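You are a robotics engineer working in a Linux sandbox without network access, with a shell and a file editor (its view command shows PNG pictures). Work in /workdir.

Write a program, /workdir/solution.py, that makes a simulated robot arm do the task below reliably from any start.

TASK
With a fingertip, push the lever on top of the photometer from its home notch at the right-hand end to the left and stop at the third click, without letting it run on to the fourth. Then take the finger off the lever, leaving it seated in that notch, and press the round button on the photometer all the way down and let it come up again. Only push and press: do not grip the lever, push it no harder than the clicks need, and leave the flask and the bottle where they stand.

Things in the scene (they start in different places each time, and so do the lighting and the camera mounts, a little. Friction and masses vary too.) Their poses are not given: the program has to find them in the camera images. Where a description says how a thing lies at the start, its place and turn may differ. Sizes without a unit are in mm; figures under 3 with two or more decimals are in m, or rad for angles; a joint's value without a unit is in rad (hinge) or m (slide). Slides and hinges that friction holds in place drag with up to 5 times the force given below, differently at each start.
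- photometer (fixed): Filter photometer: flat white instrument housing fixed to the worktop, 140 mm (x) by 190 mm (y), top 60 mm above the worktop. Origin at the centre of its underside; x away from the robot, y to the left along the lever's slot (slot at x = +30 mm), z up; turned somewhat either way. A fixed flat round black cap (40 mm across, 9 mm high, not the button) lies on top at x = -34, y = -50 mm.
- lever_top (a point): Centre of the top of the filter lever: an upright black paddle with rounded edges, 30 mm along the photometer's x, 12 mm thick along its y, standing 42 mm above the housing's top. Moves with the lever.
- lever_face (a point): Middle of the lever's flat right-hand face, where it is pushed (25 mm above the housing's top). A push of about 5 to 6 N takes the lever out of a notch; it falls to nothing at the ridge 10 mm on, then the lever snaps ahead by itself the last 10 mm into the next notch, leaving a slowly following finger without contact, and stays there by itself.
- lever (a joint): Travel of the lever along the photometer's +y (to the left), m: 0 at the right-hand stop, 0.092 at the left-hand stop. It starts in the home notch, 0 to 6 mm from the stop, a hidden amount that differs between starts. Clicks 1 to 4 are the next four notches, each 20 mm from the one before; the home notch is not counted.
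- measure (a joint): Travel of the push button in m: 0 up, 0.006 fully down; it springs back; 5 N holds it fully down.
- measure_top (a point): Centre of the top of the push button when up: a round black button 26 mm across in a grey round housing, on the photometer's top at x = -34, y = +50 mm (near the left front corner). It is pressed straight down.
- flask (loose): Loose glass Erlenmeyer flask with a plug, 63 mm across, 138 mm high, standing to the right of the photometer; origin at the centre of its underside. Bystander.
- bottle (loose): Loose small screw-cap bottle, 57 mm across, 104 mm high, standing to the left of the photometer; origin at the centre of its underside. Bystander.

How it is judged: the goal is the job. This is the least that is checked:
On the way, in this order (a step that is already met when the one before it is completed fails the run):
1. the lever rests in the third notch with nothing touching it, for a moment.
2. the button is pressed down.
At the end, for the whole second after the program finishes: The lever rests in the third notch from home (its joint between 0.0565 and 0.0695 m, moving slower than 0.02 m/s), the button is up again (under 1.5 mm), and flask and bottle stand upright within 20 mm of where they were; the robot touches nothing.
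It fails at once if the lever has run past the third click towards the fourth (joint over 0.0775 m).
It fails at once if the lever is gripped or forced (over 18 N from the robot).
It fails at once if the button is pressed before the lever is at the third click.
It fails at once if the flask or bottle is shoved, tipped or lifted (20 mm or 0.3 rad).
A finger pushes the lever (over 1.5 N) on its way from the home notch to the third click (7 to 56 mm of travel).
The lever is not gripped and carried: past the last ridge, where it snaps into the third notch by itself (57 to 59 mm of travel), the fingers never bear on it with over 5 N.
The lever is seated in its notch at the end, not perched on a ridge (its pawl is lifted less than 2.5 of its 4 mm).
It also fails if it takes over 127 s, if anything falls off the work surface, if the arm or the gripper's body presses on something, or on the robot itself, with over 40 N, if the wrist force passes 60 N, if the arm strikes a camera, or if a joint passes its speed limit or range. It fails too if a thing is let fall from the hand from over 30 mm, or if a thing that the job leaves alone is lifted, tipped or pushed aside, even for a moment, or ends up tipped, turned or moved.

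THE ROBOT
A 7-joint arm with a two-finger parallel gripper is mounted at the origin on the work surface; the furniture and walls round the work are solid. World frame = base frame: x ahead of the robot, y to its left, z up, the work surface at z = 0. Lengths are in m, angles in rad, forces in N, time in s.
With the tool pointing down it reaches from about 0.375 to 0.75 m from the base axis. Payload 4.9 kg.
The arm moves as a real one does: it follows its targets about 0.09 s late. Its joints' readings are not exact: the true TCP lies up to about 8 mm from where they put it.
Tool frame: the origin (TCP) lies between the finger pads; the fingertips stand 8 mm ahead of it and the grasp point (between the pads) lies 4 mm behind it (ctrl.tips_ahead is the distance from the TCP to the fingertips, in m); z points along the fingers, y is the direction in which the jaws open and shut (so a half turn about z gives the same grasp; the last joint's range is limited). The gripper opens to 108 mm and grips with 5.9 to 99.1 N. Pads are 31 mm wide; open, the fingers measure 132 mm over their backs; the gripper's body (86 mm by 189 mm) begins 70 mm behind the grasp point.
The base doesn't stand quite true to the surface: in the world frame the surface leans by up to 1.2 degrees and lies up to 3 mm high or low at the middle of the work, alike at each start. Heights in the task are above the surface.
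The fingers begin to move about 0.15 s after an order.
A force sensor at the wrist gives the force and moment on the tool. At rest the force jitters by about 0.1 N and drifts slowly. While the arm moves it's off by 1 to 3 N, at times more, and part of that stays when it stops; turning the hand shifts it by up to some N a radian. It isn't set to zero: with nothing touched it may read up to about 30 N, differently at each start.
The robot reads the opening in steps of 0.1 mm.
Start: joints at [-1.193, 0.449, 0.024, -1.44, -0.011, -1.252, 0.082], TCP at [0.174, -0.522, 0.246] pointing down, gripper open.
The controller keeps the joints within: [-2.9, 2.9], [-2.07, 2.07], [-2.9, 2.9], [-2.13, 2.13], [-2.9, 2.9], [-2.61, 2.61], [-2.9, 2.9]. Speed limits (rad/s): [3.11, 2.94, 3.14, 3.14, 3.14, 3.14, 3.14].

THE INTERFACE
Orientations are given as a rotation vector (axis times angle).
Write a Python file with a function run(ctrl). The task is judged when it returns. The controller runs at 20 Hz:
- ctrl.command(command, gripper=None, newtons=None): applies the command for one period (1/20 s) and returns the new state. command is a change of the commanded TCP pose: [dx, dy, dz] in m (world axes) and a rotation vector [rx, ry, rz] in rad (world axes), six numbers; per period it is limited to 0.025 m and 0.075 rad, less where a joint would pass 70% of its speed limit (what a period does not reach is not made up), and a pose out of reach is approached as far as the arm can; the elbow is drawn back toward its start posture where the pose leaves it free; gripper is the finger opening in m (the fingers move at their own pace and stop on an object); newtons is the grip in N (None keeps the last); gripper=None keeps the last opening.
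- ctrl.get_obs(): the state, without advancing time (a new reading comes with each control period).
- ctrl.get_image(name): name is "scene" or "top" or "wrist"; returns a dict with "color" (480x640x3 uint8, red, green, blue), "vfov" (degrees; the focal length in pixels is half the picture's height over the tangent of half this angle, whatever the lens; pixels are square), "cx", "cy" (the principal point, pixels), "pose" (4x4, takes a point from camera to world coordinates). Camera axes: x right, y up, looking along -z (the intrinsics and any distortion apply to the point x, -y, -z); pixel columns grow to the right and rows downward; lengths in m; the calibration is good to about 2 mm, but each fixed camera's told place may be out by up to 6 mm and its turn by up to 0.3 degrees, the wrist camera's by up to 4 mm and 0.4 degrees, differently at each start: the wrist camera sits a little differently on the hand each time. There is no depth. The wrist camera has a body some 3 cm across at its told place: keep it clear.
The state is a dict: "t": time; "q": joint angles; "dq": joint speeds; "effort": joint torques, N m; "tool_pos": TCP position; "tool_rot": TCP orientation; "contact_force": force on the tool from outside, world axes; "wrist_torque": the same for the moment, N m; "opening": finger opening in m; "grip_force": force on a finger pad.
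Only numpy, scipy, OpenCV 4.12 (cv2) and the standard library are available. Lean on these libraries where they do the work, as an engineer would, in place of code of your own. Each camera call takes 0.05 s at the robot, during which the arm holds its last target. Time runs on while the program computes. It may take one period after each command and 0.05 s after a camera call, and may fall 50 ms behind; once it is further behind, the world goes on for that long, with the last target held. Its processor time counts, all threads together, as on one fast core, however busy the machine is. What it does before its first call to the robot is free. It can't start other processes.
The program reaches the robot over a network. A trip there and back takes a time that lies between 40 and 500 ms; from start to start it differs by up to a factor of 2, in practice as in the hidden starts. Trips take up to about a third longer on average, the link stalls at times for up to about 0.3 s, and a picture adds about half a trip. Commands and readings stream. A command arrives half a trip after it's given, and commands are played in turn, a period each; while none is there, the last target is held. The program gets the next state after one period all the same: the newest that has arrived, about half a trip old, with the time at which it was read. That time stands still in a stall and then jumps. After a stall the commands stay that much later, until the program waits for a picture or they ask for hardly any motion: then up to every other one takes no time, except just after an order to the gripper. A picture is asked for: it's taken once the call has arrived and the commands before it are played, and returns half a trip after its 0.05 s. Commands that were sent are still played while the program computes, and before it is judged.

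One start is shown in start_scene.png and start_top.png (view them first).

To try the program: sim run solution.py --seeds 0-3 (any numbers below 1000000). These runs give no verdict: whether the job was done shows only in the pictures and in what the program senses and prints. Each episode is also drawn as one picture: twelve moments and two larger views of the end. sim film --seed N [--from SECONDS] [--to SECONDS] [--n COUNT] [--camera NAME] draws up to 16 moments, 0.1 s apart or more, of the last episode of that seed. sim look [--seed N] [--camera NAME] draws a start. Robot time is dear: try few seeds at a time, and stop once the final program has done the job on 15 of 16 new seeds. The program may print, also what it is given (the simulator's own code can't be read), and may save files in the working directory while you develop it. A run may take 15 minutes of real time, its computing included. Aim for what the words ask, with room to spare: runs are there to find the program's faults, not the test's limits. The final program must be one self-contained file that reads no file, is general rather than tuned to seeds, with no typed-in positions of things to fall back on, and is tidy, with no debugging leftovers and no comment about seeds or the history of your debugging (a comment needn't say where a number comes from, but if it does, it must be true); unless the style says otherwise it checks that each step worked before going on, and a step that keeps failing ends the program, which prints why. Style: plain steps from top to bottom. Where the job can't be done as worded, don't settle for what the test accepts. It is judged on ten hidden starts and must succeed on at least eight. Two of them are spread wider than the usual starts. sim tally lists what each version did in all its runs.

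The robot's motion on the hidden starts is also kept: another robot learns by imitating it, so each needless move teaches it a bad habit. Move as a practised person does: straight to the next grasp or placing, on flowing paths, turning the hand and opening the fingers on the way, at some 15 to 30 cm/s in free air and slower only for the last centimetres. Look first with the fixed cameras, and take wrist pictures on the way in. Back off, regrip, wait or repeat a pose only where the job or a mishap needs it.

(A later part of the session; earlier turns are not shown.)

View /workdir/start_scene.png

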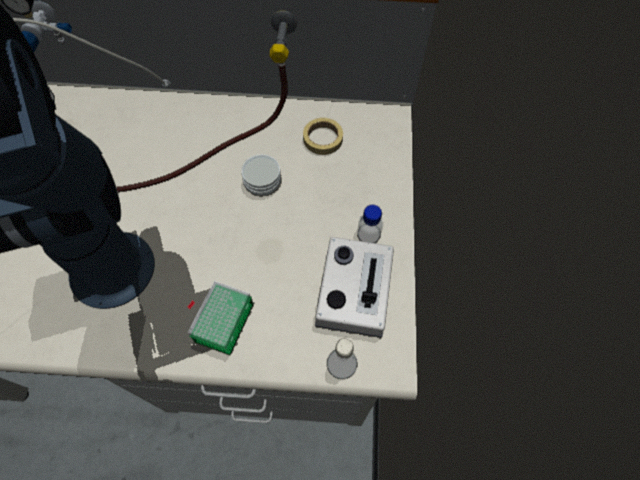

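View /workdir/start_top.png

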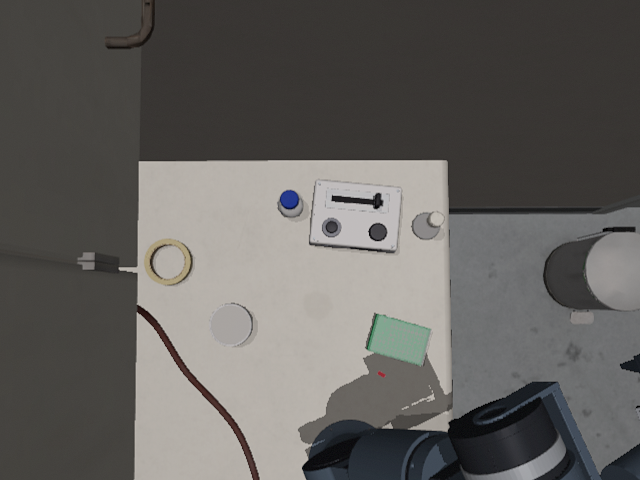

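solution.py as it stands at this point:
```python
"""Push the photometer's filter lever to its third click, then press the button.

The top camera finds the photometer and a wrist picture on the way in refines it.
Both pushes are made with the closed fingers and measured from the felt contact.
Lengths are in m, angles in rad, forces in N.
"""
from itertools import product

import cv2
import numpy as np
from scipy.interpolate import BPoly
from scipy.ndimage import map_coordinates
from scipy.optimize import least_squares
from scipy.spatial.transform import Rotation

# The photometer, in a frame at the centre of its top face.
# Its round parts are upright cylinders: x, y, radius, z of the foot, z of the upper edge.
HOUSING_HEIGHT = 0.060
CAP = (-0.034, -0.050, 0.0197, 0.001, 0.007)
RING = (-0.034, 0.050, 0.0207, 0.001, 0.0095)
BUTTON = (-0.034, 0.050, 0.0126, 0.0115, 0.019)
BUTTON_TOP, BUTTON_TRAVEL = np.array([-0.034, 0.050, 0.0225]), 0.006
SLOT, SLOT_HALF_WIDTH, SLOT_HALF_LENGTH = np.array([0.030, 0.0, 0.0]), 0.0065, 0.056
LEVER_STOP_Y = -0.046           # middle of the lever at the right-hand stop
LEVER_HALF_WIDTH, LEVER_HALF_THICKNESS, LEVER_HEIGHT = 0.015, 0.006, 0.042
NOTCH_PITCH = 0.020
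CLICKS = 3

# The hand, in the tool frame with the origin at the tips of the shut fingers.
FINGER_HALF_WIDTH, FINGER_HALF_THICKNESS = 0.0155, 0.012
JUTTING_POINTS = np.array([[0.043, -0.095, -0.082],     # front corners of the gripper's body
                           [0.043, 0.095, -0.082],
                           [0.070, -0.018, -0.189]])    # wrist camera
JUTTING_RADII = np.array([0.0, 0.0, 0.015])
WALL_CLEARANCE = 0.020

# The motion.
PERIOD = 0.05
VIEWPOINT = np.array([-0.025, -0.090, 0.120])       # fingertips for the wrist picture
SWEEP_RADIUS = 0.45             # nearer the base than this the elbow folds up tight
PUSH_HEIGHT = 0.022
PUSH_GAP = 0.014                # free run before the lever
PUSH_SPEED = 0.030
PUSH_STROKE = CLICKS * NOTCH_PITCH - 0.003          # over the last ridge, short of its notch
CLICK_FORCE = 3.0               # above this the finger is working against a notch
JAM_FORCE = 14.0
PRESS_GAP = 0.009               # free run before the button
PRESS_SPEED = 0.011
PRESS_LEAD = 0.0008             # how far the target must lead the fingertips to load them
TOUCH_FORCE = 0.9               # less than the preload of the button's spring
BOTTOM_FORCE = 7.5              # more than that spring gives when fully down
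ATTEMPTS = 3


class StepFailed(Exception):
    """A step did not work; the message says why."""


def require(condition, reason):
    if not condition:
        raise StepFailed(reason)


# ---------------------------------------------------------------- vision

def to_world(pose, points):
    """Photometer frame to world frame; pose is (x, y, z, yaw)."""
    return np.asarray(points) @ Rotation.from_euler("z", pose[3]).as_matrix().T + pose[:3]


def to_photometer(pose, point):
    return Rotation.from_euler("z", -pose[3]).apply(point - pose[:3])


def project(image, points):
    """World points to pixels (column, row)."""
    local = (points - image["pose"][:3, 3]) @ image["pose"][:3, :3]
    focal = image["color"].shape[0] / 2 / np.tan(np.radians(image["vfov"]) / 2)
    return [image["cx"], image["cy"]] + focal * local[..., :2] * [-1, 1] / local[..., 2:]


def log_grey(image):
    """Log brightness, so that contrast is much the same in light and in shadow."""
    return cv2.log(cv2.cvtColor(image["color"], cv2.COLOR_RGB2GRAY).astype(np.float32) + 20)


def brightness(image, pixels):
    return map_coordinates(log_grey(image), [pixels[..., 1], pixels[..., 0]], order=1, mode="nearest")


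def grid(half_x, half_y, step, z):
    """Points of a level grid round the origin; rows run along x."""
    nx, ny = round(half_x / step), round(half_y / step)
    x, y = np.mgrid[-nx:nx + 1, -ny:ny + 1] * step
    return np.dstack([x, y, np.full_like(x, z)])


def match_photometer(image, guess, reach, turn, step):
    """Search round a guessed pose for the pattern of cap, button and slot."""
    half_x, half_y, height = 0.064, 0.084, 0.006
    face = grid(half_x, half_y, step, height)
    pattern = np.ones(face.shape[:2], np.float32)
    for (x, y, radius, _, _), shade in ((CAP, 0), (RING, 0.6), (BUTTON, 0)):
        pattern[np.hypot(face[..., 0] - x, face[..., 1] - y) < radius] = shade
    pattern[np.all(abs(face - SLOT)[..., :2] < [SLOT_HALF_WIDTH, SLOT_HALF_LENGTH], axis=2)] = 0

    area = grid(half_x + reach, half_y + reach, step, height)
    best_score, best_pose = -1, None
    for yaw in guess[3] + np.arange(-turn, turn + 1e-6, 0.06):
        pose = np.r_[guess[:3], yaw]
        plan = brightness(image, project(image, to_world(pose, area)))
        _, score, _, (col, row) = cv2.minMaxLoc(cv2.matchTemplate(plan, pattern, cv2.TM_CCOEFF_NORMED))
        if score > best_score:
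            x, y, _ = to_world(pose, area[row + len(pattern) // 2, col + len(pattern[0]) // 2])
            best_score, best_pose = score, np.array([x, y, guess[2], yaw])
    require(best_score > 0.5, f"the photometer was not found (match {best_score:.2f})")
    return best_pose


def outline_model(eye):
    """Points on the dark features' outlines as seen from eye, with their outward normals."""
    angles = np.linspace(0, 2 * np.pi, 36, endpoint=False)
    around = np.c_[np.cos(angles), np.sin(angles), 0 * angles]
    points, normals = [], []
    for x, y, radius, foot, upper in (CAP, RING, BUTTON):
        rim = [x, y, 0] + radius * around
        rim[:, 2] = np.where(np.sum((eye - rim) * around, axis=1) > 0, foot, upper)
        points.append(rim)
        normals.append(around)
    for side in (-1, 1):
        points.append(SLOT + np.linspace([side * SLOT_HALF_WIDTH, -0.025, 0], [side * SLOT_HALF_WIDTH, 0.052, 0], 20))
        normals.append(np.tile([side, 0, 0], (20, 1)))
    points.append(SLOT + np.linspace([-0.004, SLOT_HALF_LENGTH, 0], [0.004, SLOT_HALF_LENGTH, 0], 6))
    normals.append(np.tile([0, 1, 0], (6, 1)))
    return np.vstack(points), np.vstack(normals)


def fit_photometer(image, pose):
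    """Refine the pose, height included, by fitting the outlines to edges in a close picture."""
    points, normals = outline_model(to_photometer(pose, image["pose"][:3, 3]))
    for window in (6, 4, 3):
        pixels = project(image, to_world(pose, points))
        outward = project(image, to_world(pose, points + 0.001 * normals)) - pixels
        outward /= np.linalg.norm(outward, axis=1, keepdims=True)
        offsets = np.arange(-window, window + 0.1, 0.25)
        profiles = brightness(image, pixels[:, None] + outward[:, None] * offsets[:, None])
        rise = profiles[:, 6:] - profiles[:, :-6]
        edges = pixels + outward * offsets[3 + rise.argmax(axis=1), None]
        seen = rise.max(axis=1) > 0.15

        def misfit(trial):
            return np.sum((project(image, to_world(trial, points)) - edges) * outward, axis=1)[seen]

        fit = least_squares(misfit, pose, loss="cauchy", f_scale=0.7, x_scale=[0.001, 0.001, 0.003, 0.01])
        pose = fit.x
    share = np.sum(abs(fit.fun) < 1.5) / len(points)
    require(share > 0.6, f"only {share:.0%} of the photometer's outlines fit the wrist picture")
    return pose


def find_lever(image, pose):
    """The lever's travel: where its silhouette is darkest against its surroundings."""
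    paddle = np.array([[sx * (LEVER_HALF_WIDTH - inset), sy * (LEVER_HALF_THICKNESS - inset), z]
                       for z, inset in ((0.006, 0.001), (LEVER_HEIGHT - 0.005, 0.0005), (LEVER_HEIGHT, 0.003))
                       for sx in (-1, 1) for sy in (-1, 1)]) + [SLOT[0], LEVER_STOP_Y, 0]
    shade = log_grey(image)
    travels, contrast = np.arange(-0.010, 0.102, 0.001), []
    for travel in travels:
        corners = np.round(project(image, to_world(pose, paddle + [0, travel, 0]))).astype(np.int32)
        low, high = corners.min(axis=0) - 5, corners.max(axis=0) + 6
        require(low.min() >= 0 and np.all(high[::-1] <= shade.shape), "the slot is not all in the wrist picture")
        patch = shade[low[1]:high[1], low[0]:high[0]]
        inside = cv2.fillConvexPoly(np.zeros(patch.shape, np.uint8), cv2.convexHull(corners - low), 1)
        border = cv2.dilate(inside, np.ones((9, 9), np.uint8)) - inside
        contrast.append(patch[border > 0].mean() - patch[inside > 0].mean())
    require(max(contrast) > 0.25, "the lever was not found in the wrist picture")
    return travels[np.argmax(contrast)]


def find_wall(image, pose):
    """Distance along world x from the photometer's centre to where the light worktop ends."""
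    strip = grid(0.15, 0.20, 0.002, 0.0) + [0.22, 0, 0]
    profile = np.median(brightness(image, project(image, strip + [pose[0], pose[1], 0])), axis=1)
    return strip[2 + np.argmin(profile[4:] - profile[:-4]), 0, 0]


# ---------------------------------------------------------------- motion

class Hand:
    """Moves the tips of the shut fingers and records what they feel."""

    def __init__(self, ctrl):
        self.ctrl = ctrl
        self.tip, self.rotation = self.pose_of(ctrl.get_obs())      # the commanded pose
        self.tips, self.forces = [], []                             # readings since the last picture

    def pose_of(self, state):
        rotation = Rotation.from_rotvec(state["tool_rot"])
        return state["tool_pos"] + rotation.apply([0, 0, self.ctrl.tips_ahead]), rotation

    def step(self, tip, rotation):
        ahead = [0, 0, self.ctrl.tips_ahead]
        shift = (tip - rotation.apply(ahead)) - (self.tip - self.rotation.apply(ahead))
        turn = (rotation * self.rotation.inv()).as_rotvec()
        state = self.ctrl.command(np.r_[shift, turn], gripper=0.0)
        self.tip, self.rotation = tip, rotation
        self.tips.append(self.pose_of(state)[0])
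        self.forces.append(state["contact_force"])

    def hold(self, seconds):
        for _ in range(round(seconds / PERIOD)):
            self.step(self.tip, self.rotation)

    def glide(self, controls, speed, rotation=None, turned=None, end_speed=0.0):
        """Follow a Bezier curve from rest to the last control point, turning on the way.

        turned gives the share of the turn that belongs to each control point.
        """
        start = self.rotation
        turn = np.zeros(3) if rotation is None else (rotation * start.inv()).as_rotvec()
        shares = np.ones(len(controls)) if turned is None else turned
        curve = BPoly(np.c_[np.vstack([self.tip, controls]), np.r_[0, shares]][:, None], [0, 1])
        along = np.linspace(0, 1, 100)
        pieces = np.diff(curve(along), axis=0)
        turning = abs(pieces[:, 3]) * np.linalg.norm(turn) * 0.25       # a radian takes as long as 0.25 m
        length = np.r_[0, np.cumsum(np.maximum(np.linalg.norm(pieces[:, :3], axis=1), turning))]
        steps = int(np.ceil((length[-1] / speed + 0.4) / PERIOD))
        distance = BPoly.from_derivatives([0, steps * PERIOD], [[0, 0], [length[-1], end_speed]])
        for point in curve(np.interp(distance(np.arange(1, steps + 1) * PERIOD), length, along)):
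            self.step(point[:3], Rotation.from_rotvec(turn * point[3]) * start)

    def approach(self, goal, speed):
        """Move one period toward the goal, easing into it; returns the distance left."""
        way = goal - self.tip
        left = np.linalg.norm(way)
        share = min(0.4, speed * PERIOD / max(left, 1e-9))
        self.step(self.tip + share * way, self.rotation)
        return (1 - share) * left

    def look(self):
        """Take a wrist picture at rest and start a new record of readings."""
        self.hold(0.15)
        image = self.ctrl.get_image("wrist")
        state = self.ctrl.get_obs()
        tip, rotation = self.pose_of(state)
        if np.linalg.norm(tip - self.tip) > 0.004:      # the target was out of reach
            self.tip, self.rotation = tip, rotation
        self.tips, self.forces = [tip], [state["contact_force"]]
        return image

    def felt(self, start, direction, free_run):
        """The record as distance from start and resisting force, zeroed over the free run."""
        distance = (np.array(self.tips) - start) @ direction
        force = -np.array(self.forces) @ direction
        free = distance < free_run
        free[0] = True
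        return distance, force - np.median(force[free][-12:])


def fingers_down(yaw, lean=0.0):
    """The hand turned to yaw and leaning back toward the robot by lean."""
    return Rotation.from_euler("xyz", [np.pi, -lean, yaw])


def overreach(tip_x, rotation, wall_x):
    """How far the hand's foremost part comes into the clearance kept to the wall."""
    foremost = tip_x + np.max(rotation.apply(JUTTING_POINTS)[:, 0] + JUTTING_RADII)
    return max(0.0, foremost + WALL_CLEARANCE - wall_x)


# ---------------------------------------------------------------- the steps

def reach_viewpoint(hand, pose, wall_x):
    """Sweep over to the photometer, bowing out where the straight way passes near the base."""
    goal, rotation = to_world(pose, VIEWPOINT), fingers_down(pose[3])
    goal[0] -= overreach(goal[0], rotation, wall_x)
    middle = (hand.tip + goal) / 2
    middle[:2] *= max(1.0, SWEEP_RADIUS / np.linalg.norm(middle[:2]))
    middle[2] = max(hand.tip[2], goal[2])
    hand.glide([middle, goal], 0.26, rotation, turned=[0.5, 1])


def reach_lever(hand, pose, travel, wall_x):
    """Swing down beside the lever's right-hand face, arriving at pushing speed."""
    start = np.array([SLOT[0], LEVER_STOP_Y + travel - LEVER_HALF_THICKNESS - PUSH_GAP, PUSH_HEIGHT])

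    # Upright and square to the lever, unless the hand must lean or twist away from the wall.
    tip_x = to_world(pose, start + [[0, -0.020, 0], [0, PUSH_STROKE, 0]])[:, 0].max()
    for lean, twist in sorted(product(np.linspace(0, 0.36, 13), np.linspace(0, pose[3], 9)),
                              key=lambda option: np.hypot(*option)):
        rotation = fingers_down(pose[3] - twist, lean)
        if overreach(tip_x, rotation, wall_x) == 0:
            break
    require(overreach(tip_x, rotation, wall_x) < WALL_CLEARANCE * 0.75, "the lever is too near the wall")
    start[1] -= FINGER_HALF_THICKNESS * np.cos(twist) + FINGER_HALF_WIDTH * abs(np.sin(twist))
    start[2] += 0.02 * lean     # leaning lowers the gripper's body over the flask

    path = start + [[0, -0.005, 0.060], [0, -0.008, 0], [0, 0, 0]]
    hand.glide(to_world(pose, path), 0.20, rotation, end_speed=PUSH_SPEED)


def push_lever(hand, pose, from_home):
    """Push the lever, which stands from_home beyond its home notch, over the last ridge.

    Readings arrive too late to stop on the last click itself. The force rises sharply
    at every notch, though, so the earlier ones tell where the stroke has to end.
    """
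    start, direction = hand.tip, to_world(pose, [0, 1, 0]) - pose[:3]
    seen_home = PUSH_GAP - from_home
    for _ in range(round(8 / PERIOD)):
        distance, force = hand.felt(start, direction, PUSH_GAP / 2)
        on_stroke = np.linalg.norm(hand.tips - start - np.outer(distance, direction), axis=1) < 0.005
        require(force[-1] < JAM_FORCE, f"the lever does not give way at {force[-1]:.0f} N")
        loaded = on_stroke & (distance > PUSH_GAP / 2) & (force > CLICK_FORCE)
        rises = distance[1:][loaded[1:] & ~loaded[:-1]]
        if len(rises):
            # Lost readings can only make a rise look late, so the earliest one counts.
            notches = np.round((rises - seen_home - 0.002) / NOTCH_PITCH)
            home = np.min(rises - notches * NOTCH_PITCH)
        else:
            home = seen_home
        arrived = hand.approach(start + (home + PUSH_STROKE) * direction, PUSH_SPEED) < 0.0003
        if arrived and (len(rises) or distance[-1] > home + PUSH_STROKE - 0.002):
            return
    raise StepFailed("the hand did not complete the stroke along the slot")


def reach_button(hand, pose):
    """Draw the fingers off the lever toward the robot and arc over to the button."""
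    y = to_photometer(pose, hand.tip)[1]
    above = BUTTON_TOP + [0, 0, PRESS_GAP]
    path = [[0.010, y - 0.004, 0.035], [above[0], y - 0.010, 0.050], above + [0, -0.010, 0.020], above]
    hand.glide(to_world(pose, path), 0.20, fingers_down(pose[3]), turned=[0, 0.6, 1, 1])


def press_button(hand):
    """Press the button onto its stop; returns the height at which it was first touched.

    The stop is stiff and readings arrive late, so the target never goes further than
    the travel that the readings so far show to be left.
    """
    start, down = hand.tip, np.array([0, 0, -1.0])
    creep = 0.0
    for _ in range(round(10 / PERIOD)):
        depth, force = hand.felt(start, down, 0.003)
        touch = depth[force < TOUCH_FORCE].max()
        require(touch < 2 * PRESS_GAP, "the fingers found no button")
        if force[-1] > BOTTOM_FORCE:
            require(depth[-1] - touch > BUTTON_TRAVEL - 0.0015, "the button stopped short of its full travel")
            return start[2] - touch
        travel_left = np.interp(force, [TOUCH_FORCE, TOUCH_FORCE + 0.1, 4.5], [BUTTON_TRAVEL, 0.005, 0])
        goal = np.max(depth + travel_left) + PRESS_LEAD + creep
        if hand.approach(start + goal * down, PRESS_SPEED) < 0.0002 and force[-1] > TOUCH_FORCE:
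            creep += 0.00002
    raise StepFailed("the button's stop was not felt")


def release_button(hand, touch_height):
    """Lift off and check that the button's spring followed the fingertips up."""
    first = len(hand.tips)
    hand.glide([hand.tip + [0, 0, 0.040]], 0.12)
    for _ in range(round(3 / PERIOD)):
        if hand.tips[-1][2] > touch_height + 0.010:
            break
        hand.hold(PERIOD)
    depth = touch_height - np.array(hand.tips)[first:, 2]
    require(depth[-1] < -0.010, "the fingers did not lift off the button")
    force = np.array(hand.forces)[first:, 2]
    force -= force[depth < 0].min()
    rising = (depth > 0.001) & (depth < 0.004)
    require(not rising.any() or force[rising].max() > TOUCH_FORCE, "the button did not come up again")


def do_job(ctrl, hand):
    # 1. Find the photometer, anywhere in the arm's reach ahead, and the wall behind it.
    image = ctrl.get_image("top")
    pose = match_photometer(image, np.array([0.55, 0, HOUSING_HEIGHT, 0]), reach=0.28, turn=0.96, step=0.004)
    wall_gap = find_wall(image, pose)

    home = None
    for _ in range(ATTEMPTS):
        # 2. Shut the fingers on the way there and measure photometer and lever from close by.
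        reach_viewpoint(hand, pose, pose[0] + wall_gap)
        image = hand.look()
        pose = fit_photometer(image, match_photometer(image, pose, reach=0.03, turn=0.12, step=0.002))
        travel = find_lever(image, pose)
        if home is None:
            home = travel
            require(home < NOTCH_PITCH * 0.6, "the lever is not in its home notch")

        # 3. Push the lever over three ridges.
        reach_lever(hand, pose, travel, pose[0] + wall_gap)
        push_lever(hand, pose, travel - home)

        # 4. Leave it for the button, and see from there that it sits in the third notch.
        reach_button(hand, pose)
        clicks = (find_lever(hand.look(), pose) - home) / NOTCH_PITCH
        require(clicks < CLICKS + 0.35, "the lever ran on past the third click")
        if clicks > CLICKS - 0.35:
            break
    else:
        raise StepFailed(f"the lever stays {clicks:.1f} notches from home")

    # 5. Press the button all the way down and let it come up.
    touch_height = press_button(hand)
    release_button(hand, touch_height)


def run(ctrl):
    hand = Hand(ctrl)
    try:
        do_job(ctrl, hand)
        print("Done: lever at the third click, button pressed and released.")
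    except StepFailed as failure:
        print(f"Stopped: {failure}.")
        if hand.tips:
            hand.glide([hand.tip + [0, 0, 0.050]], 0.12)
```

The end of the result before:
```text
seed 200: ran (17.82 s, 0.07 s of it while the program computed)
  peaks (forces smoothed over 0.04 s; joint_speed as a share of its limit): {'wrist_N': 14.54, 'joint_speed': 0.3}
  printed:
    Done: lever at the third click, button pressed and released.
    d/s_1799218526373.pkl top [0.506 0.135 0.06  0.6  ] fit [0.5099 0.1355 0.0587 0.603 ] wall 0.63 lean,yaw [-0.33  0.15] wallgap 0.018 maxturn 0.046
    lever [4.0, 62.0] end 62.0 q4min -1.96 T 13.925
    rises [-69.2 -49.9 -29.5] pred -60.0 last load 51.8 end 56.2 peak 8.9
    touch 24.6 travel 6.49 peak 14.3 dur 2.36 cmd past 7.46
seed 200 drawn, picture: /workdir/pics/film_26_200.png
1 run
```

```bash
cd /workdir; cat solution.py wrap.py > t1.py; sim run t1.py --seeds 201-208 | grep -v drawn
```

```text
seed 201: ran (18.07 s, 0.14 s of it while the program computed)
  peaks (forces smoothed over 0.04 s; joint_speed as a share of its limit): {'wrist_N': 12.34, 'joint_speed': 0.17}
  printed:
    Done: lever at the third click, button pressed and released.
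    d/s_1799218590827.pkl top [0.536 0.058 0.06  0.24 ] fit [0.5345 0.0496 0.0587 0.2163] wall 0.669 lean,yaw [-0.09  0.22] wallgap 0.026 maxturn 0.041
    lever [5.0, 64.0] end 63.0 q4min -1.82 T 13.9417
    rises [-59.3 -39.4 -19.2] pred -59.0 last load 49.8 end 56.7 peak 7.9
    touch 24.8 travel 6.35 peak 12.4 dur 2.3 cmd past 7.25
seed 202: ran (17.98 s, 0.12 s of it while the program computed)
  peaks (forces smoothed over 0.04 s; joint_speed as a share of its limit): {'wrist_N': 14.75, 'joint_speed': 0.17}
  printed:
    Done: lever at the third click, button pressed and released.
    d/s_1799218590157.pkl top [0.524 0.017 0.06  0.12 ] fit [0.5172 0.0155 0.0588 0.1081] wall 0.667 lean,yaw [0.   0.11] wallgap 0.029 maxturn 0.04
    lever [5.0, 63.0] end 63.0 q4min -1.85 T 13.8167
    rises [-61.6 -41.6 -21.4] pred -59.0 last load 50.5 end 57.0 peak 9.1
    touch 25.0 travel 6.48 peak 14.5 dur 2.45 cmd past 7.46
seed 203: ran (15.66 s, 0.07 s of it while the program computed)
  peaks (forces smoothed over 0.04 s; joint_speed as a share of its limit): {'wrist_N': 10.79, 'joint_speed': 0.17}
  printed:
    Done: lever at the third click, button pressed and released.
    d/s_1799218588633.pkl top [ 0.502 -0.     0.06   0.   ] fit [ 0.503  -0.013   0.0572 -0.0142] wall 0.669 lean,yaw [ 0.   -0.01] wallgap 0.051 maxturn 0.038
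    lever [7.0, 65.0] end 65.0 q4min -1.88 T 12.0083
    rises [-56.9 -37.1 -17.2] pred -57.0 last load 49.9 end 56.6 peak 8.1
    touch 26.7 travel 6.18 peak 10.9 dur 1.7 cmd past 7.01
seed 204: ran (19.02 s, 0.1 s of it while the program computed)
  peaks (forces smoothed over 0.04 s; joint_speed as a share of its limit): {'wrist_N': 12.31, 'joint_speed': 0.2}
  printed:
    Done: lever at the third click, button pressed and released.
    d/s_1799218592734.pkl top [ 0.547  0.198  0.06  -0.36 ] fit [ 0.5428  0.1973  0.0577 -0.394 ] wall 0.669 lean,yaw [-0.06 -0.39] wallgap 0.024 maxturn 0.021
    lever [4.0, 63.0] end 63.0 q4min -1.9 T 14.825
    rises [-61.4 -41.4 -21.5] pred -60.0 last load 51.4 end 56.8 peak 8.8
    touch 24.5 travel 6.41 peak 12.5 dur 2.8 cmd past 7.52
seed 205: ran (17.08 s, 0.05 s of it while the program computed)
  peaks (forces smoothed over 0.04 s; joint_speed as a share of its limit): {'wrist_N': 11.21, 'joint_speed': 0.32}
  printed:
    Done: lever at the third click, button pressed and released.
    d/s_1799218632352.pkl top [ 0.536  0.151  0.06  -0.12 ] fit [ 0.5414  0.1459  0.0608 -0.1051] wall 0.619 lean,yaw [-0.3  -0.11] wallgap 0.02 maxturn 0.034
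    lever [3.0, 61.0] end 61.0 q4min -1.95 T 13.3167
    rises [-62.9 -43.  -23. ] pred -61.0 last load 52.3 end 57.1 peak 9.3
    touch 21.7 travel 6.16 peak 11.2 dur 2.36 cmd past 7.1
seed 206: ran (17.68 s, 0.08 s of it while the program computed)
  peaks (forces smoothed over 0.04 s; joint_speed as a share of its limit): {'wrist_N': 15.6, 'joint_speed': 0.18}
  printed:
    Done: lever at the third click, button pressed and released.
    d/s_1799218637252.pkl top [0.478 0.08  0.06  0.   ] fit [ 0.4804  0.0766  0.0591 -0.0239] wall 0.666 lean,yaw [ 0.   -0.02] wallgap 0.071 maxturn 0.035
    lever [3.0, 62.0] end 62.0 q4min -1.93 T 13.725
    rises [-61.3 -41.1 -21.1] pred -61.0 last load 49.2 end 56.8 peak 7.4
    touch 24.6 travel 6.68 peak 15.6 dur 2.63 cmd past 7.73
seed 207: ran (18.11 s, 0.07 s of it while the program computed)
  peaks (forces smoothed over 0.04 s; joint_speed as a share of its limit): {'wrist_N': 12.53, 'joint_speed': 0.18}
  printed:
    Done: lever at the third click, button pressed and released.
    d/s_1799218639725.pkl top [0.457 0.064 0.06  0.18 ] fit [0.4637 0.0651 0.0609 0.1804] wall 0.672 lean,yaw [0.   0.18] wallgap 0.084 maxturn 0.041
    lever [5.0, 63.0] end 63.0 q4min -1.98 T 13.9167
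    rises [-62.4 -42.4 -22.5] pred -59.0 last load 50.6 end 56.7 peak 7.8
    touch 22.8 travel 6.29 peak 13.0 dur 2.5 cmd past 7.11
seed 208: ran (16.43 s, 0.06 s of it while the program computed)
  peaks (forces smoothed over 0.04 s; joint_speed as a share of its limit): {'wrist_N': 14.15, 'joint_speed': 0.17}
  printed:
    Done: lever at the third click, button pressed and released.
    d/s_1799218637598.pkl top [0.464 0.049 0.06  0.24 ] fit [0.467  0.0421 0.0632 0.21  ] wall 0.671 lean,yaw [0.   0.21] wallgap 0.079 maxturn 0.043
    lever [3.0, 61.0] end 61.0 q4min -1.99 T 12.825
    rises [-59.3 -39.4 -19.5] pred -61.0 last load 51.8 end 56.8 peak 9.4
    touch 20.8 travel 6.47 peak 14.2 dur 2.45 cmd past 7.39
8 run
```

```bash
cd /workdir; python3 - <<'E'
s=open('solution.py').read()
a='''    profile = np.median(brightness(image, project(image, strip + [pose[0], pose[1], 0])), axis=1)
    return strip[2 + np.argmin(profile[4:] - profile[:-4]), 0, 0]
'''
b='''    plan = brightness(image, project(image, strip + [pose[0], pose[1], 0]))
    # Unlike the edge of a shadow or of the housing, this one runs across the whole strip.
    darkening = np.percentile(plan[:-8] - plan[8:], 25, axis=1)
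    return strip[4:-4, 0, 0][darkening > 0.8 * darkening.max()].mean()
'''
assert a in s
open('solution.py','w').write(s.replace(a,b))
import pickle,glob,numpy as np
from solution import *
for f in sorted(glob.glob('d/s_*')):
    L,P,EV=pickle.load(open(f,'rb'));p=[e for e in EV if e[0]=='match_photometer'][0][3];q=[e for e in EV if e[0]=='fit_photometer'][0][3]
    strip = grid(0.15, 0.20, 0.002, 0.0) + [0.22, 0, 0];plan = brightness(P[0], project(P[0], strip + [p[0], p[1], 0]));d=np.percentile(plan[:-8] - plan[8:], 25, axis=1)
    print(round(find_wall(P[0],p)+q[0],3),round(d.max(),2),round(d[abs(np.arange(len(d))-d.argmax())>11].max(),2),end=' | ')
E
```

```text
0.671 0.83 -0.0 | 0.669 0.9 -0.0 | 0.666 0.76 0.0 | 0.669 1.0 -0.0 | 0.671 1.04 0.0 | 0.669 0.77 0.02 | 0.672 1.01 0.0 | 0.671 0.95 0.0 | 0.67 0.93 -0.0 | 0.672 0.97 -0.0 | 
Traceback (most recent call last):
  File "<stdin>", line 15, in <module>
IndexError: list index out of range
```

```bash
cd /workdir; python3 - <<'E'
import pickle,glob,numpy as np
from solution import *
for f in sorted(glob.glob('d/s_*')):
    L,P,EV=pickle.load(open(f,'rb'))
    if not EV: continue
    p=[e for e in EV if e[0]=='match_photometer'][0][3];q=[e for e in EV if e[0]=='fit_photometer'][0][3]
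    strip = grid(0.15, 0.20, 0.002, 0.0) + [0.22, 0, 0];plan = brightness(P[0], project(P[0], strip + [p[0], p[1], 0]));d=np.percentile(plan[:-8] - plan[8:], 25, axis=1)
    print(round(find_wall(P[0],p)+q[0],3),round(d.max(),2),round(d[abs(np.arange(len(d))-d.argmax())>11].max(),2),end=' | ')
E
cat solution.py wrap.py > t1.py; sim run t1.py --seeds 209-216 | grep -v drawn;  sim run t1.py --seeds 217-224 | grep -v drawn
```

```text
0.671 0.83 -0.0 | 0.669 0.9 -0.0 | 0.666 0.76 0.0 | 0.669 1.0 -0.0 | 0.671 1.04 0.0 | 0.669 0.77 0.02 | 0.672 1.01 0.0 | 0.671 0.95 0.0 | 0.67 0.93 -0.0 | 0.672 0.97 -0.0 | 0.67 0.93 -0.0 | 0.672 0.74 0.01 | 0.668 0.75 0.03 | 0.667 0.98 0.0 | 0.669 1.03 -0.0 | 0.667 0.79 0.0 | 0.67 1.04 -0.0 | 0.669 0.54 -0.0 | 0.671 0.96 -0.0 | 0.671 1.0 -0.0 | 0.67 0.59 -0.0 | 0.668 0.95 0.0 | 0.669 0.95 -0.0 | 0.671 0.66 -0.0 | 0.674 0.12 0.0 | 0.669 0.75 0.02 | 0.672 0.87 -0.0 | 0.673 0.96 -0.0 | seed 209: ran (16.28 s, 0.05 s of it while the program computed)
  peaks (forces smoothed over 0.04 s; joint_speed as a share of its limit): {'wrist_N': 12.93, 'joint_speed': 0.18}
  printed:
    Done: lever at the third click, button pressed and released.
    d/s_1799218741552.pkl top [0.51  0.048 0.06  0.   ] fit [ 0.5129  0.0497  0.062  -0.0032] wall 0.67 lean,yaw [ 0. -0.] wallgap 0.042 maxturn 0.035
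    lever [6.0, 64.0] end 64.0 q4min -1.86 T 12.7167
    rises [-59.6 -39.6 -19.8] pred -58.0 last load 49.6 end 56.7 peak 8.3
    touch 21.6 travel 6.49 peak 13.0 dur 2.45 cmd past 7.44
seed 210: ran (18.32 s, 0.05 s of it while the program computed)
  peaks (forces smoothed over 0.04 s; joint_speed as a share of its limit): {'wrist_N': 13.88, 'joint_speed': 0.18}
  printed:
    Done: lever at the third click, button pressed and released.
    d/s_1799218746726.pkl top [ 0.483  0.033  0.06  -0.18 ] fit [ 0.4819  0.0383  0.0604 -0.1691] wall 0.668 lean,yaw [ 0.   -0.17] wallgap 0.07 maxturn 0.032
    lever [5.0, 64.0] end 64.0 q4min -1.92 T 14.1167
    rises [-57.4 -37.4 -17.5] pred -59.0 last load 51.3 end 56.9 peak 9.0
    touch 23.3 travel 6.41 peak 14.4 dur 2.7 cmd past 7.4
seed 211: ran (16.63 s, 0.07 s of it while the program computed)
  peaks (forces smoothed over 0.04 s; joint_speed as a share of its limit): {'wrist_N': 10.27, 'joint_speed': 0.2}
  printed:
    Done: lever at the third click, button pressed and released.
    d/s_1799218745659.pkl top [ 0.516  0.183  0.06  -0.6  ] fit [ 0.5215  0.1813  0.0596 -0.5981] wall 0.672 lean,yaw [ 0.  -0.6] wallgap 0.039 maxturn 0.016
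    lever [5.0, 64.0] end 64.0 q4min -1.96 T 13.0083
    rises [-59.2 -39.  -19. ] pred -59.0 last load 48.9 end 56.6 peak 7.5
    touch 22.4 travel 6.05 peak 10.2 dur 2.04 cmd past 6.95
seed 212: ran (16.52 s, 0.07 s of it while the program computed)
  peaks (forces smoothed over 0.04 s; joint_speed as a share of its limit): {'wrist_N': 14.96, 'joint_speed': 0.19}
  printed:
    Done: lever at the third click, button pressed and released.
    d/s_1799218742081.pkl top [0.441 0.104 0.06  0.12 ] fit [0.4328 0.0992 0.0615 0.1216] wall 0.664 lean,yaw [0.   0.12] wallgap 0.11 maxturn 0.038
    lever [3.0, 61.0] end 61.0 q4min -2.03 T 12.8583
    rises [-63.9 -44.  -24.3] pred -61.0 last load 51.4 end 56.4 peak 8.2
    touch 22.2 travel 6.5 peak 15.1 dur 2.34 cmd past 7.4
seed 213: ran (16.68 s)
  peaks (forces smoothed over 0.04 s; joint_speed as a share of its limit): {'wrist_N': 12.23, 'joint_speed': 0.19}
  printed:
    Done: lever at the third click, button pressed and released.
    d/s_1799218780223.pkl top [ 0.526  0.132  0.06  -0.12 ] fit [ 0.527   0.1231  0.0607 -0.1288] wall 0.669 lean,yaw [ 0.   -0.13] wallgap 0.026 maxturn 0.029
    lever [7.0, 65.0] end 65.0 q4min -1.89 T 13.0417
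    rises [-56.9 -36.9 -17. ] pred -57.0 last load 49.5 end 56.8 peak 8.1
    touch 22.2 travel 6.4 peak 11.9 dur 2.4 cmd past 7.37
seed 214: ran (18.49 s, 0.06 s of it while the program computed)
  peaks (forces smoothed over 0.04 s; joint_speed as a share of its limit): {'wrist_N': 15.24, 'joint_speed': 0.18}
  printed:
    Done: lever at the third click, button pressed and released.
    d/s_1799218784484.pkl top [0.491 0.089 0.06  0.24 ] fit [0.4939 0.086  0.0593 0.2048] wall 0.671 lean,yaw [0.  0.2] wallgap 0.052 maxturn 0.041
    lever [4.0, 63.0] end 63.0 q4min -1.89 T 14.3083
    rises [-58.9 -39.1 -19.2] pred -60.0 last load 50.9 end 56.7 peak 8.7
    touch 24.2 travel 6.51 peak 15.3 dur 2.61 cmd past 7.49
seed 215: ran (17.76 s, 0.06 s of it while the program computed)
  peaks (forces smoothed over 0.04 s; joint_speed as a share of its limit): {'wrist_N': 12.45, 'joint_speed': 0.19}
  printed:
    Done: lever at the third click, button pressed and released.
    d/s_1799218786080.pkl top [0.537 0.14  0.06  0.18 ] fit [0.538  0.1334 0.0587 0.196 ] wall 0.67 lean,yaw [-0.09  0.2 ] wallgap 0.025 maxturn 0.036
    lever [6.0, 65.0] end 65.0 q4min -1.85 T 13.8667
    rises [-58.6 -38.7 -18.8] pred -58.0 last load 51.1 end 57.0 peak 9.4
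    touch 24.6 travel 6.71 peak 12.7 dur 2.59 cmd past 7.75
seed 216: ran (17.83 s)
  peaks (forces smoothed over 0.04 s; joint_speed as a share of its limit): {'wrist_N': 10.93, 'joint_speed': 0.18}
  printed:
    Done: lever at the third click, button pressed and released.
    d/s_1799218786170.pkl top [ 0.546  0.014  0.06  -0.3  ] fit [ 0.5477  0.0009  0.0583 -0.2861] wall 0.672 lean,yaw [-0.06 -0.29] wallgap 0.019 maxturn 0.027
    lever [5.0, 63.0] end 64.0 q4min -1.83 T 13.6583
    rises [-57.6 -37.6 -17.6] pred -59.0 last load 51.2 end 57.2 peak 9.9
    touch 25.1 travel 6.2 peak 11.0 dur 2.25 cmd past 7.07
8 run
seed 217: ran (18.56 s, 0.07 s of it while the program computed)
  peaks (forces smoothed over 0.04 s; joint_speed as a share of its limit): {'wrist_N': 16.32, 'joint_speed': 0.18}
  printed:
    Done: lever at the third click, button pressed and released.
    d/s_1799218855568.pkl top [0.509 0.105 0.06  0.3  ] fit [0.5049 0.0883 0.0592 0.2946] wall 0.668 lean,yaw [0.   0.29] wallgap 0.036 maxturn 0.041
    lever [7.0, 66.0] end 67.0 q4min -1.87 T 14.4333
    rises [-55.8 -35.8 -15.6] pred -57.0 last load 52.3 end 57.0 peak 9.4
    touch 24.3 travel 6.54 peak 15.8 dur 2.75 cmd past 7.54
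seed 218: ran (18.31 s, 0.17 s of it while the program computed)
  peaks (forces smoothed over 0.04 s; joint_speed as a share of its limit): {'wrist_N': 16.81, 'joint_speed': 0.18}
  printed:
    Done: lever at the third click, button pressed and released.
    d/s_1799218854264.pkl top [0.447 0.05  0.06  0.06 ] fit [0.4506 0.0434 0.0593 0.0368] wall 0.673 lean,yaw [0.   0.04] wallgap 0.105 maxturn 0.039
    lever [3.0, 62.0] end 61.0 q4min -2.01 T 14.125
    rises [-58.8 -38.9 -18.6] pred -61.0 last load 52.2 end 56.8 peak 9.1
    touch 24.7 travel 6.58 peak 16.9 dur 2.6 cmd past 7.56
seed 219: ran (18.27 s, 0.08 s of it while the program computed)
  peaks (forces smoothed over 0.04 s; joint_speed as a share of its limit): {'wrist_N': 17.09, 'joint_speed': 0.17}
  printed:
    Done: lever at the third click, button pressed and released.
    d/s_1799218859603.pkl top [0.474 0.01  0.06  0.36 ] fit [0.4739 0.0027 0.0629 0.3953] wall 0.667 lean,yaw [0.  0.4] wallgap 0.06 maxturn 0.048
    lever [6.0, 65.0] end 65.0 q4min -2.01 T 14.175
    rises [-57.2 -37.3 -17.6] pred -58.0 last load 51.5 end 56.6 peak 8.6
    touch 21.6 travel 6.63 peak 17.1 dur 3.0 cmd past 7.65
seed 220: ran (16.14 s, 0.06 s of it while the program computed)
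  peaks (forces smoothed over 0.04 s; joint_speed as a share of its limit): {'wrist_N': 10.95, 'joint_speed': 0.18}
  printed:
    Done: lever at the third click, button pressed and released.
    d/s_1799218850243.pkl top [0.472 0.075 0.06  0.12 ] fit [0.4731 0.0739 0.0598 0.1346] wall 0.672 lean,yaw [0.   0.13] wallgap 0.077 maxturn 0.039
    lever [5.0, 64.0] end 64.0 q4min -1.95 T 12.4667
    rises [-61.9 -42.1 -22.3] pred -59.0 last load 51.5 end 56.7 peak 9.2
    touch 23.9 travel 6.34 peak 11.1 dur 2.0 cmd past 7.13
seed 221: ran (18.07 s, 0.05 s of it while the program computed)
  peaks (forces smoothed over 0.04 s; joint_speed as a share of its limit): {'wrist_N': 15.83, 'joint_speed': 0.18}
  printed:
    Done: lever at the third click, button pressed and released.
    d/s_1799218886753.pkl top [ 0.494  0.007  0.06  -0.06 ] fit [ 0.5003  0.0015  0.0612 -0.0597] wall 0.672 lean,yaw [ 0.   -0.06] wallgap 0.056 maxturn 0.036
    lever [7.0, 66.0] end 66.0 q4min -1.88 T 14.0167
    rises [-57.4 -37.6 -17.8] pred -57.0 last load 46.3 end 56.5 peak 6.7
    touch 23.0 travel 6.7 peak 15.9 dur 2.96 cmd past 7.78
seed 222: ran (18.56 s, 0.06 s of it while the program computed)
  peaks (forces smoothed over 0.04 s; joint_speed as a share of its limit): {'wrist_N': 13.83, 'joint_speed': 0.18}
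  printed:
    Done: lever at the third click, button pressed and released.
    d/s_1799218888279.pkl top [ 0.508  0.017  0.06  -0.12 ] fit [ 0.5049  0.0109  0.0617 -0.1323] wall 0.666 lean,yaw [ 0.   -0.13] wallgap 0.044 maxturn 0.033
    lever [6.0, 65.0] end 65.0 q4min -1.86 T 14.3833
    rises [-54.9 -35.  -15.1] pred -58.0 last load 49.6 end 56.7 peak 7.9
    touch 22.2 travel 6.49 peak 13.9 dur 2.9 cmd past 7.5
seed 223: ran (15.97 s, 0.05 s of it while the program computed)
  peaks (forces smoothed over 0.04 s; joint_speed as a share of its limit): {'wrist_N': 10.37, 'joint_speed': 0.18}
  printed:
    Done: lever at the third click, button pressed and released.
    d/s_1799218889673.pkl top [ 0.554  0.008  0.06  -0.06 ] fit [ 0.5476 -0.0046  0.0591 -0.0761] wall 0.667 lean,yaw [-0.09 -0.08] wallgap 0.02 maxturn 0.034
    lever [3.0, 62.0] end 62.0 q4min -1.78 T 12.325
    rises [-60.5 -40.6 -20.8] pred -61.0 last load 50.8 end 56.7 peak 8.7
    touch 24.4 travel 6.16 peak 10.4 dur 1.9 cmd past 6.99
seed 224: ran (18.36 s, 0.07 s of it while the program computed)
  peaks (forces smoothed over 0.04 s; joint_speed as a share of its limit): {'wrist_N': 13.82, 'joint_speed': 0.18}
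  printed:
    Done: lever at the third click, button pressed and released.
    d/s_1799218896865.pkl top [ 0.551  0.004  0.06  -0.3  ] fit [ 0.5519 -0.0076  0.0594 -0.3149] wall 0.666 lean,yaw [-0.12 -0.31] wallgap 0.02 maxturn 0.028
    lever [5.0, 64.0] end 64.0 q4min -1.82 T 14.2167
    rises [-55.7 -35.9 -16.1] pred -59.0 last load 48.6 end 56.6 peak 7.2
    touch 24.4 travel 6.61 peak 14.0 dur 2.89 cmd past 7.73
8 run
```

```bash
cd /workdir; python3 - <<'E'
import pickle,glob,numpy as np,cv2
from solution import *
T=[]
for f in sorted(glob.glob('d/b_*'))[-16:]:
    a,b=pickle.load(open(f,'rb'));L,P,EV=pickle.load(open(f.replace('b_','s_'),'rb'));q=[e for e in EV if e[0]=='fit_photometer'][0][3]
    u,v=project(a,q[:3]).astype(int);c=lambda i:i['color'][v-105:v+115,u-70:u+70,::-1]
    T.append(np.hstack([c(a),c(b),cv2.absdiff(c(a),c(b))]))
cv2.imwrite('m.png',cv2.resize(np.vstack([np.hstack(T[i:i+4]) for i in range(0,16,4)]),None,fx=1.18,fy=1.18))
E
sim tally | tail -20; grep -n "DEV\|seed\|pickle" solution.py; python3 -m pyflakes solution.py 2>/dev/null; awk 'length>120' solution.py
```

View /workdir/m.png

```text
version 1, cap.py: 2 runs, on seeds 0-1; peak wrist force 0 N, highest fall 0 mm, largest shift of a thing to be left alone 0 mm
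version 2, cap2.py: 1 runs, on seeds 7; peak wrist force 1 N, highest fall 0 mm, largest shift of a thing to be left alone 0 mm
version 3, t0.py: 2 runs, on seeds 1,7; peak wrist force 32 N, highest fall 0 mm, largest shift of a thing to be left alone 0 mm
version 4, t1.py: 4 runs, on seeds 0-3; peak wrist force 17 N, highest fall 0 mm, largest shift of a thing to be left alone 0 mm
version 5, t1.py: 6 runs, on seeds 4-9; peak wrist force 16 N, highest fall 0 mm, largest shift of a thing to be left alone 0 mm
version 6, t2.py: 1 runs, on seeds 8; peak wrist force 0 N, highest fall 0 mm, largest shift of a thing to be left alone 0 mm
version 7, t2.py: 1 runs, on seeds 8; peak wrist force 15 N, highest fall 0 mm, largest shift of a thing to be left alone 0 mm
version 8, t1.py: 8 runs, on seeds 100-107; peak wrist force 16 N, highest fall 0 mm, largest shift of a thing to be left alone 0 mm
version 9, t2.py: 1 runs, on seeds 200; peak wrist force 14 N, highest fall 0 mm, largest shift of a thing to be left alone 0 mm
version 10, t1.py: 8 runs, on seeds 201-208; peak wrist force 16 N, highest fall 0 mm, largest shift of a thing to be left alone 0 mm
version 11, t1.py: 16 runs, on seeds 209-224; peak wrist force 17 N, highest fall 0 mm, largest shift of a thing to be left alone 0 mm
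The program as it stands hasn't run.
```

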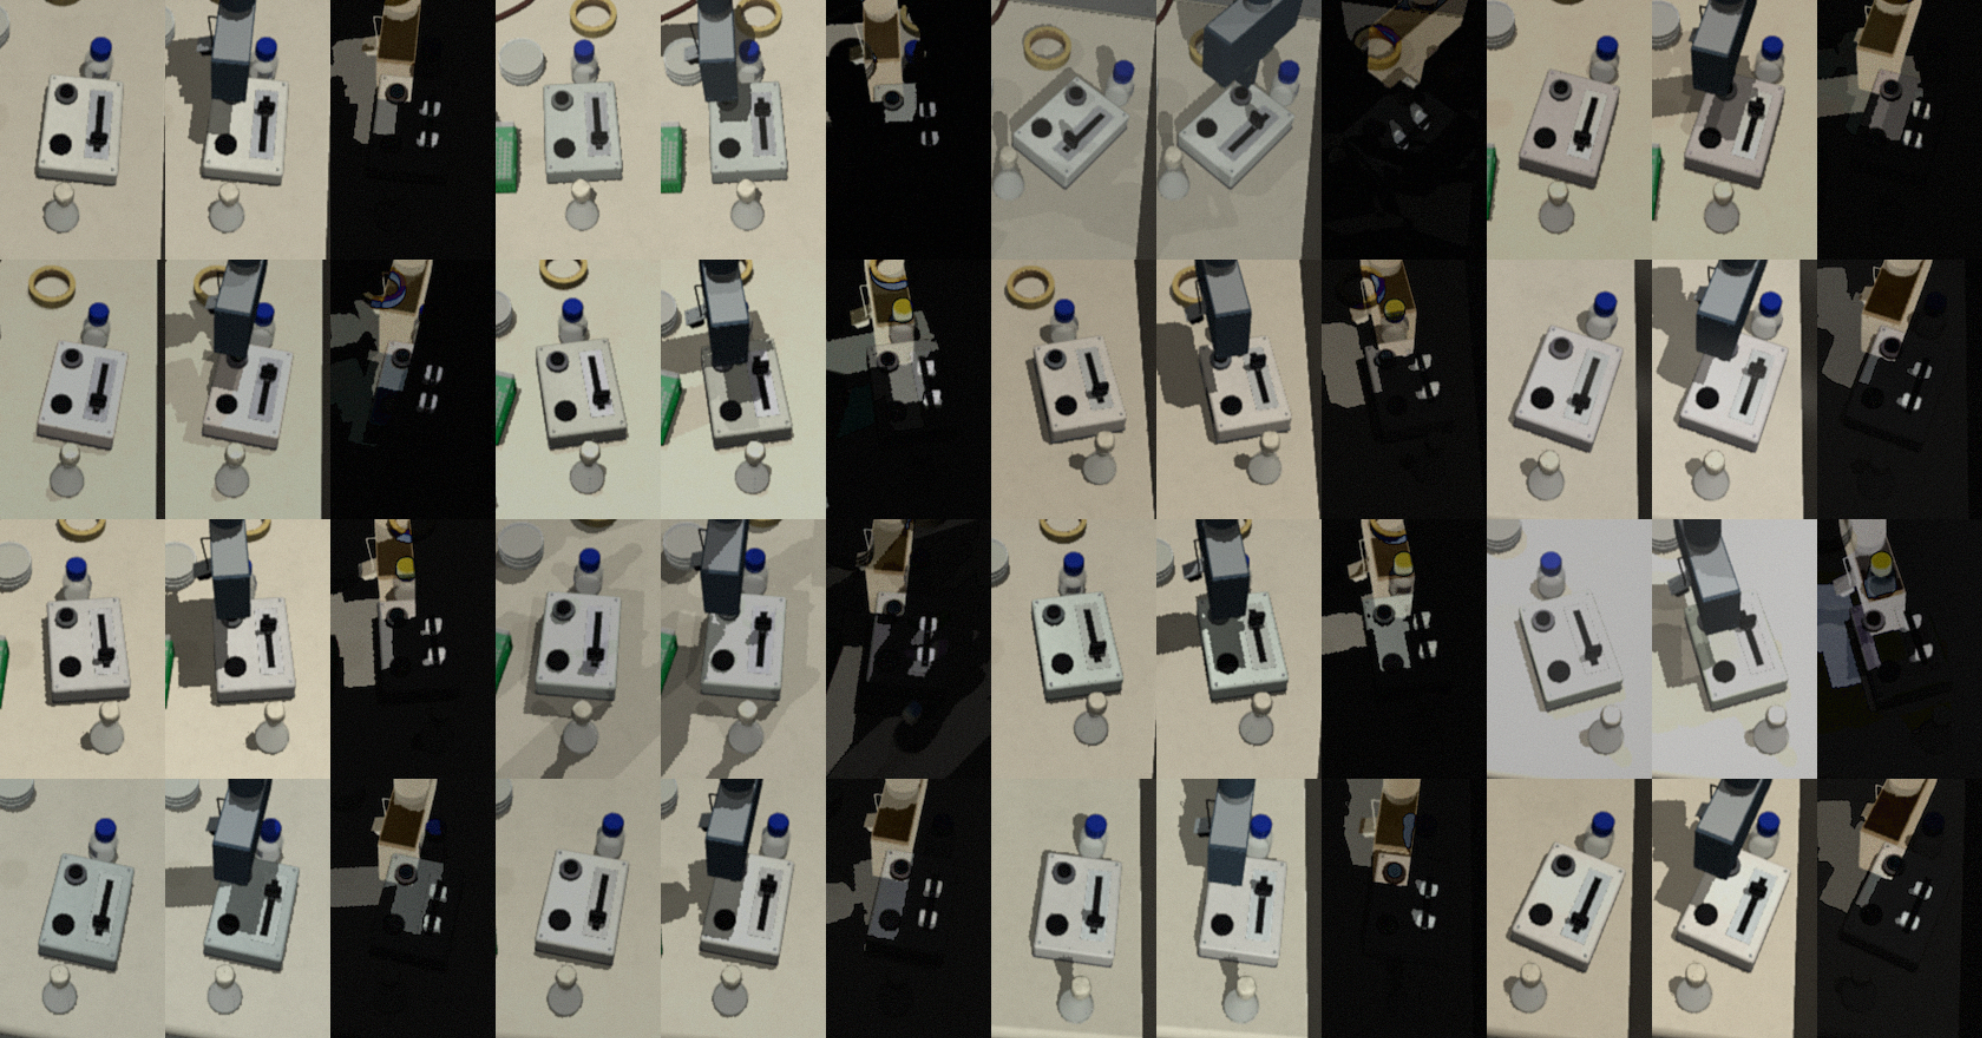

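```bash
cd /workdir; sim run solution.py --seeds 205,300; sim tally | tail -2; rm -rf t0.py t1.py t2.py tail0.py cap.py cap2.py cal.py meas.py ov.py pr.py chk.py lib.py wrap.py m.png m2.png d __pycache__; ls
```

```text
seed 205: ran (14.59 s)
  peaks (forces smoothed over 0.04 s; joint_speed as a share of its limit): {'wrist_N': 11.71, 'joint_speed': 0.19}
  printed:
    Done: lever at the third click, button pressed and released.
seed 300: ran (13.87 s)
  peaks (forces smoothed over 0.04 s; joint_speed as a share of its limit): {'wrist_N': 14.26, 'joint_speed': 0.18}
  printed:
    Done: lever at the third click, button pressed and released.
seed 205 drawn, picture: /workdir/pics/film_52_205.png
seed 300 drawn, picture: /workdir/pics/film_52_300.png
2 run
version 11, t1.py: 16 runs, on seeds 209-224; peak wrist force 17 N, highest fall 0 mm, largest shift of a thing to be left alone 0 mm
version 12, solution.py as it stands: 2 runs, on seeds 205,300; peak wrist force 14 N, highest fall 0 mm, largest shift of a thing to be left alone 0 mm
pics
solution.py
start_scene.png
start_top.png
```

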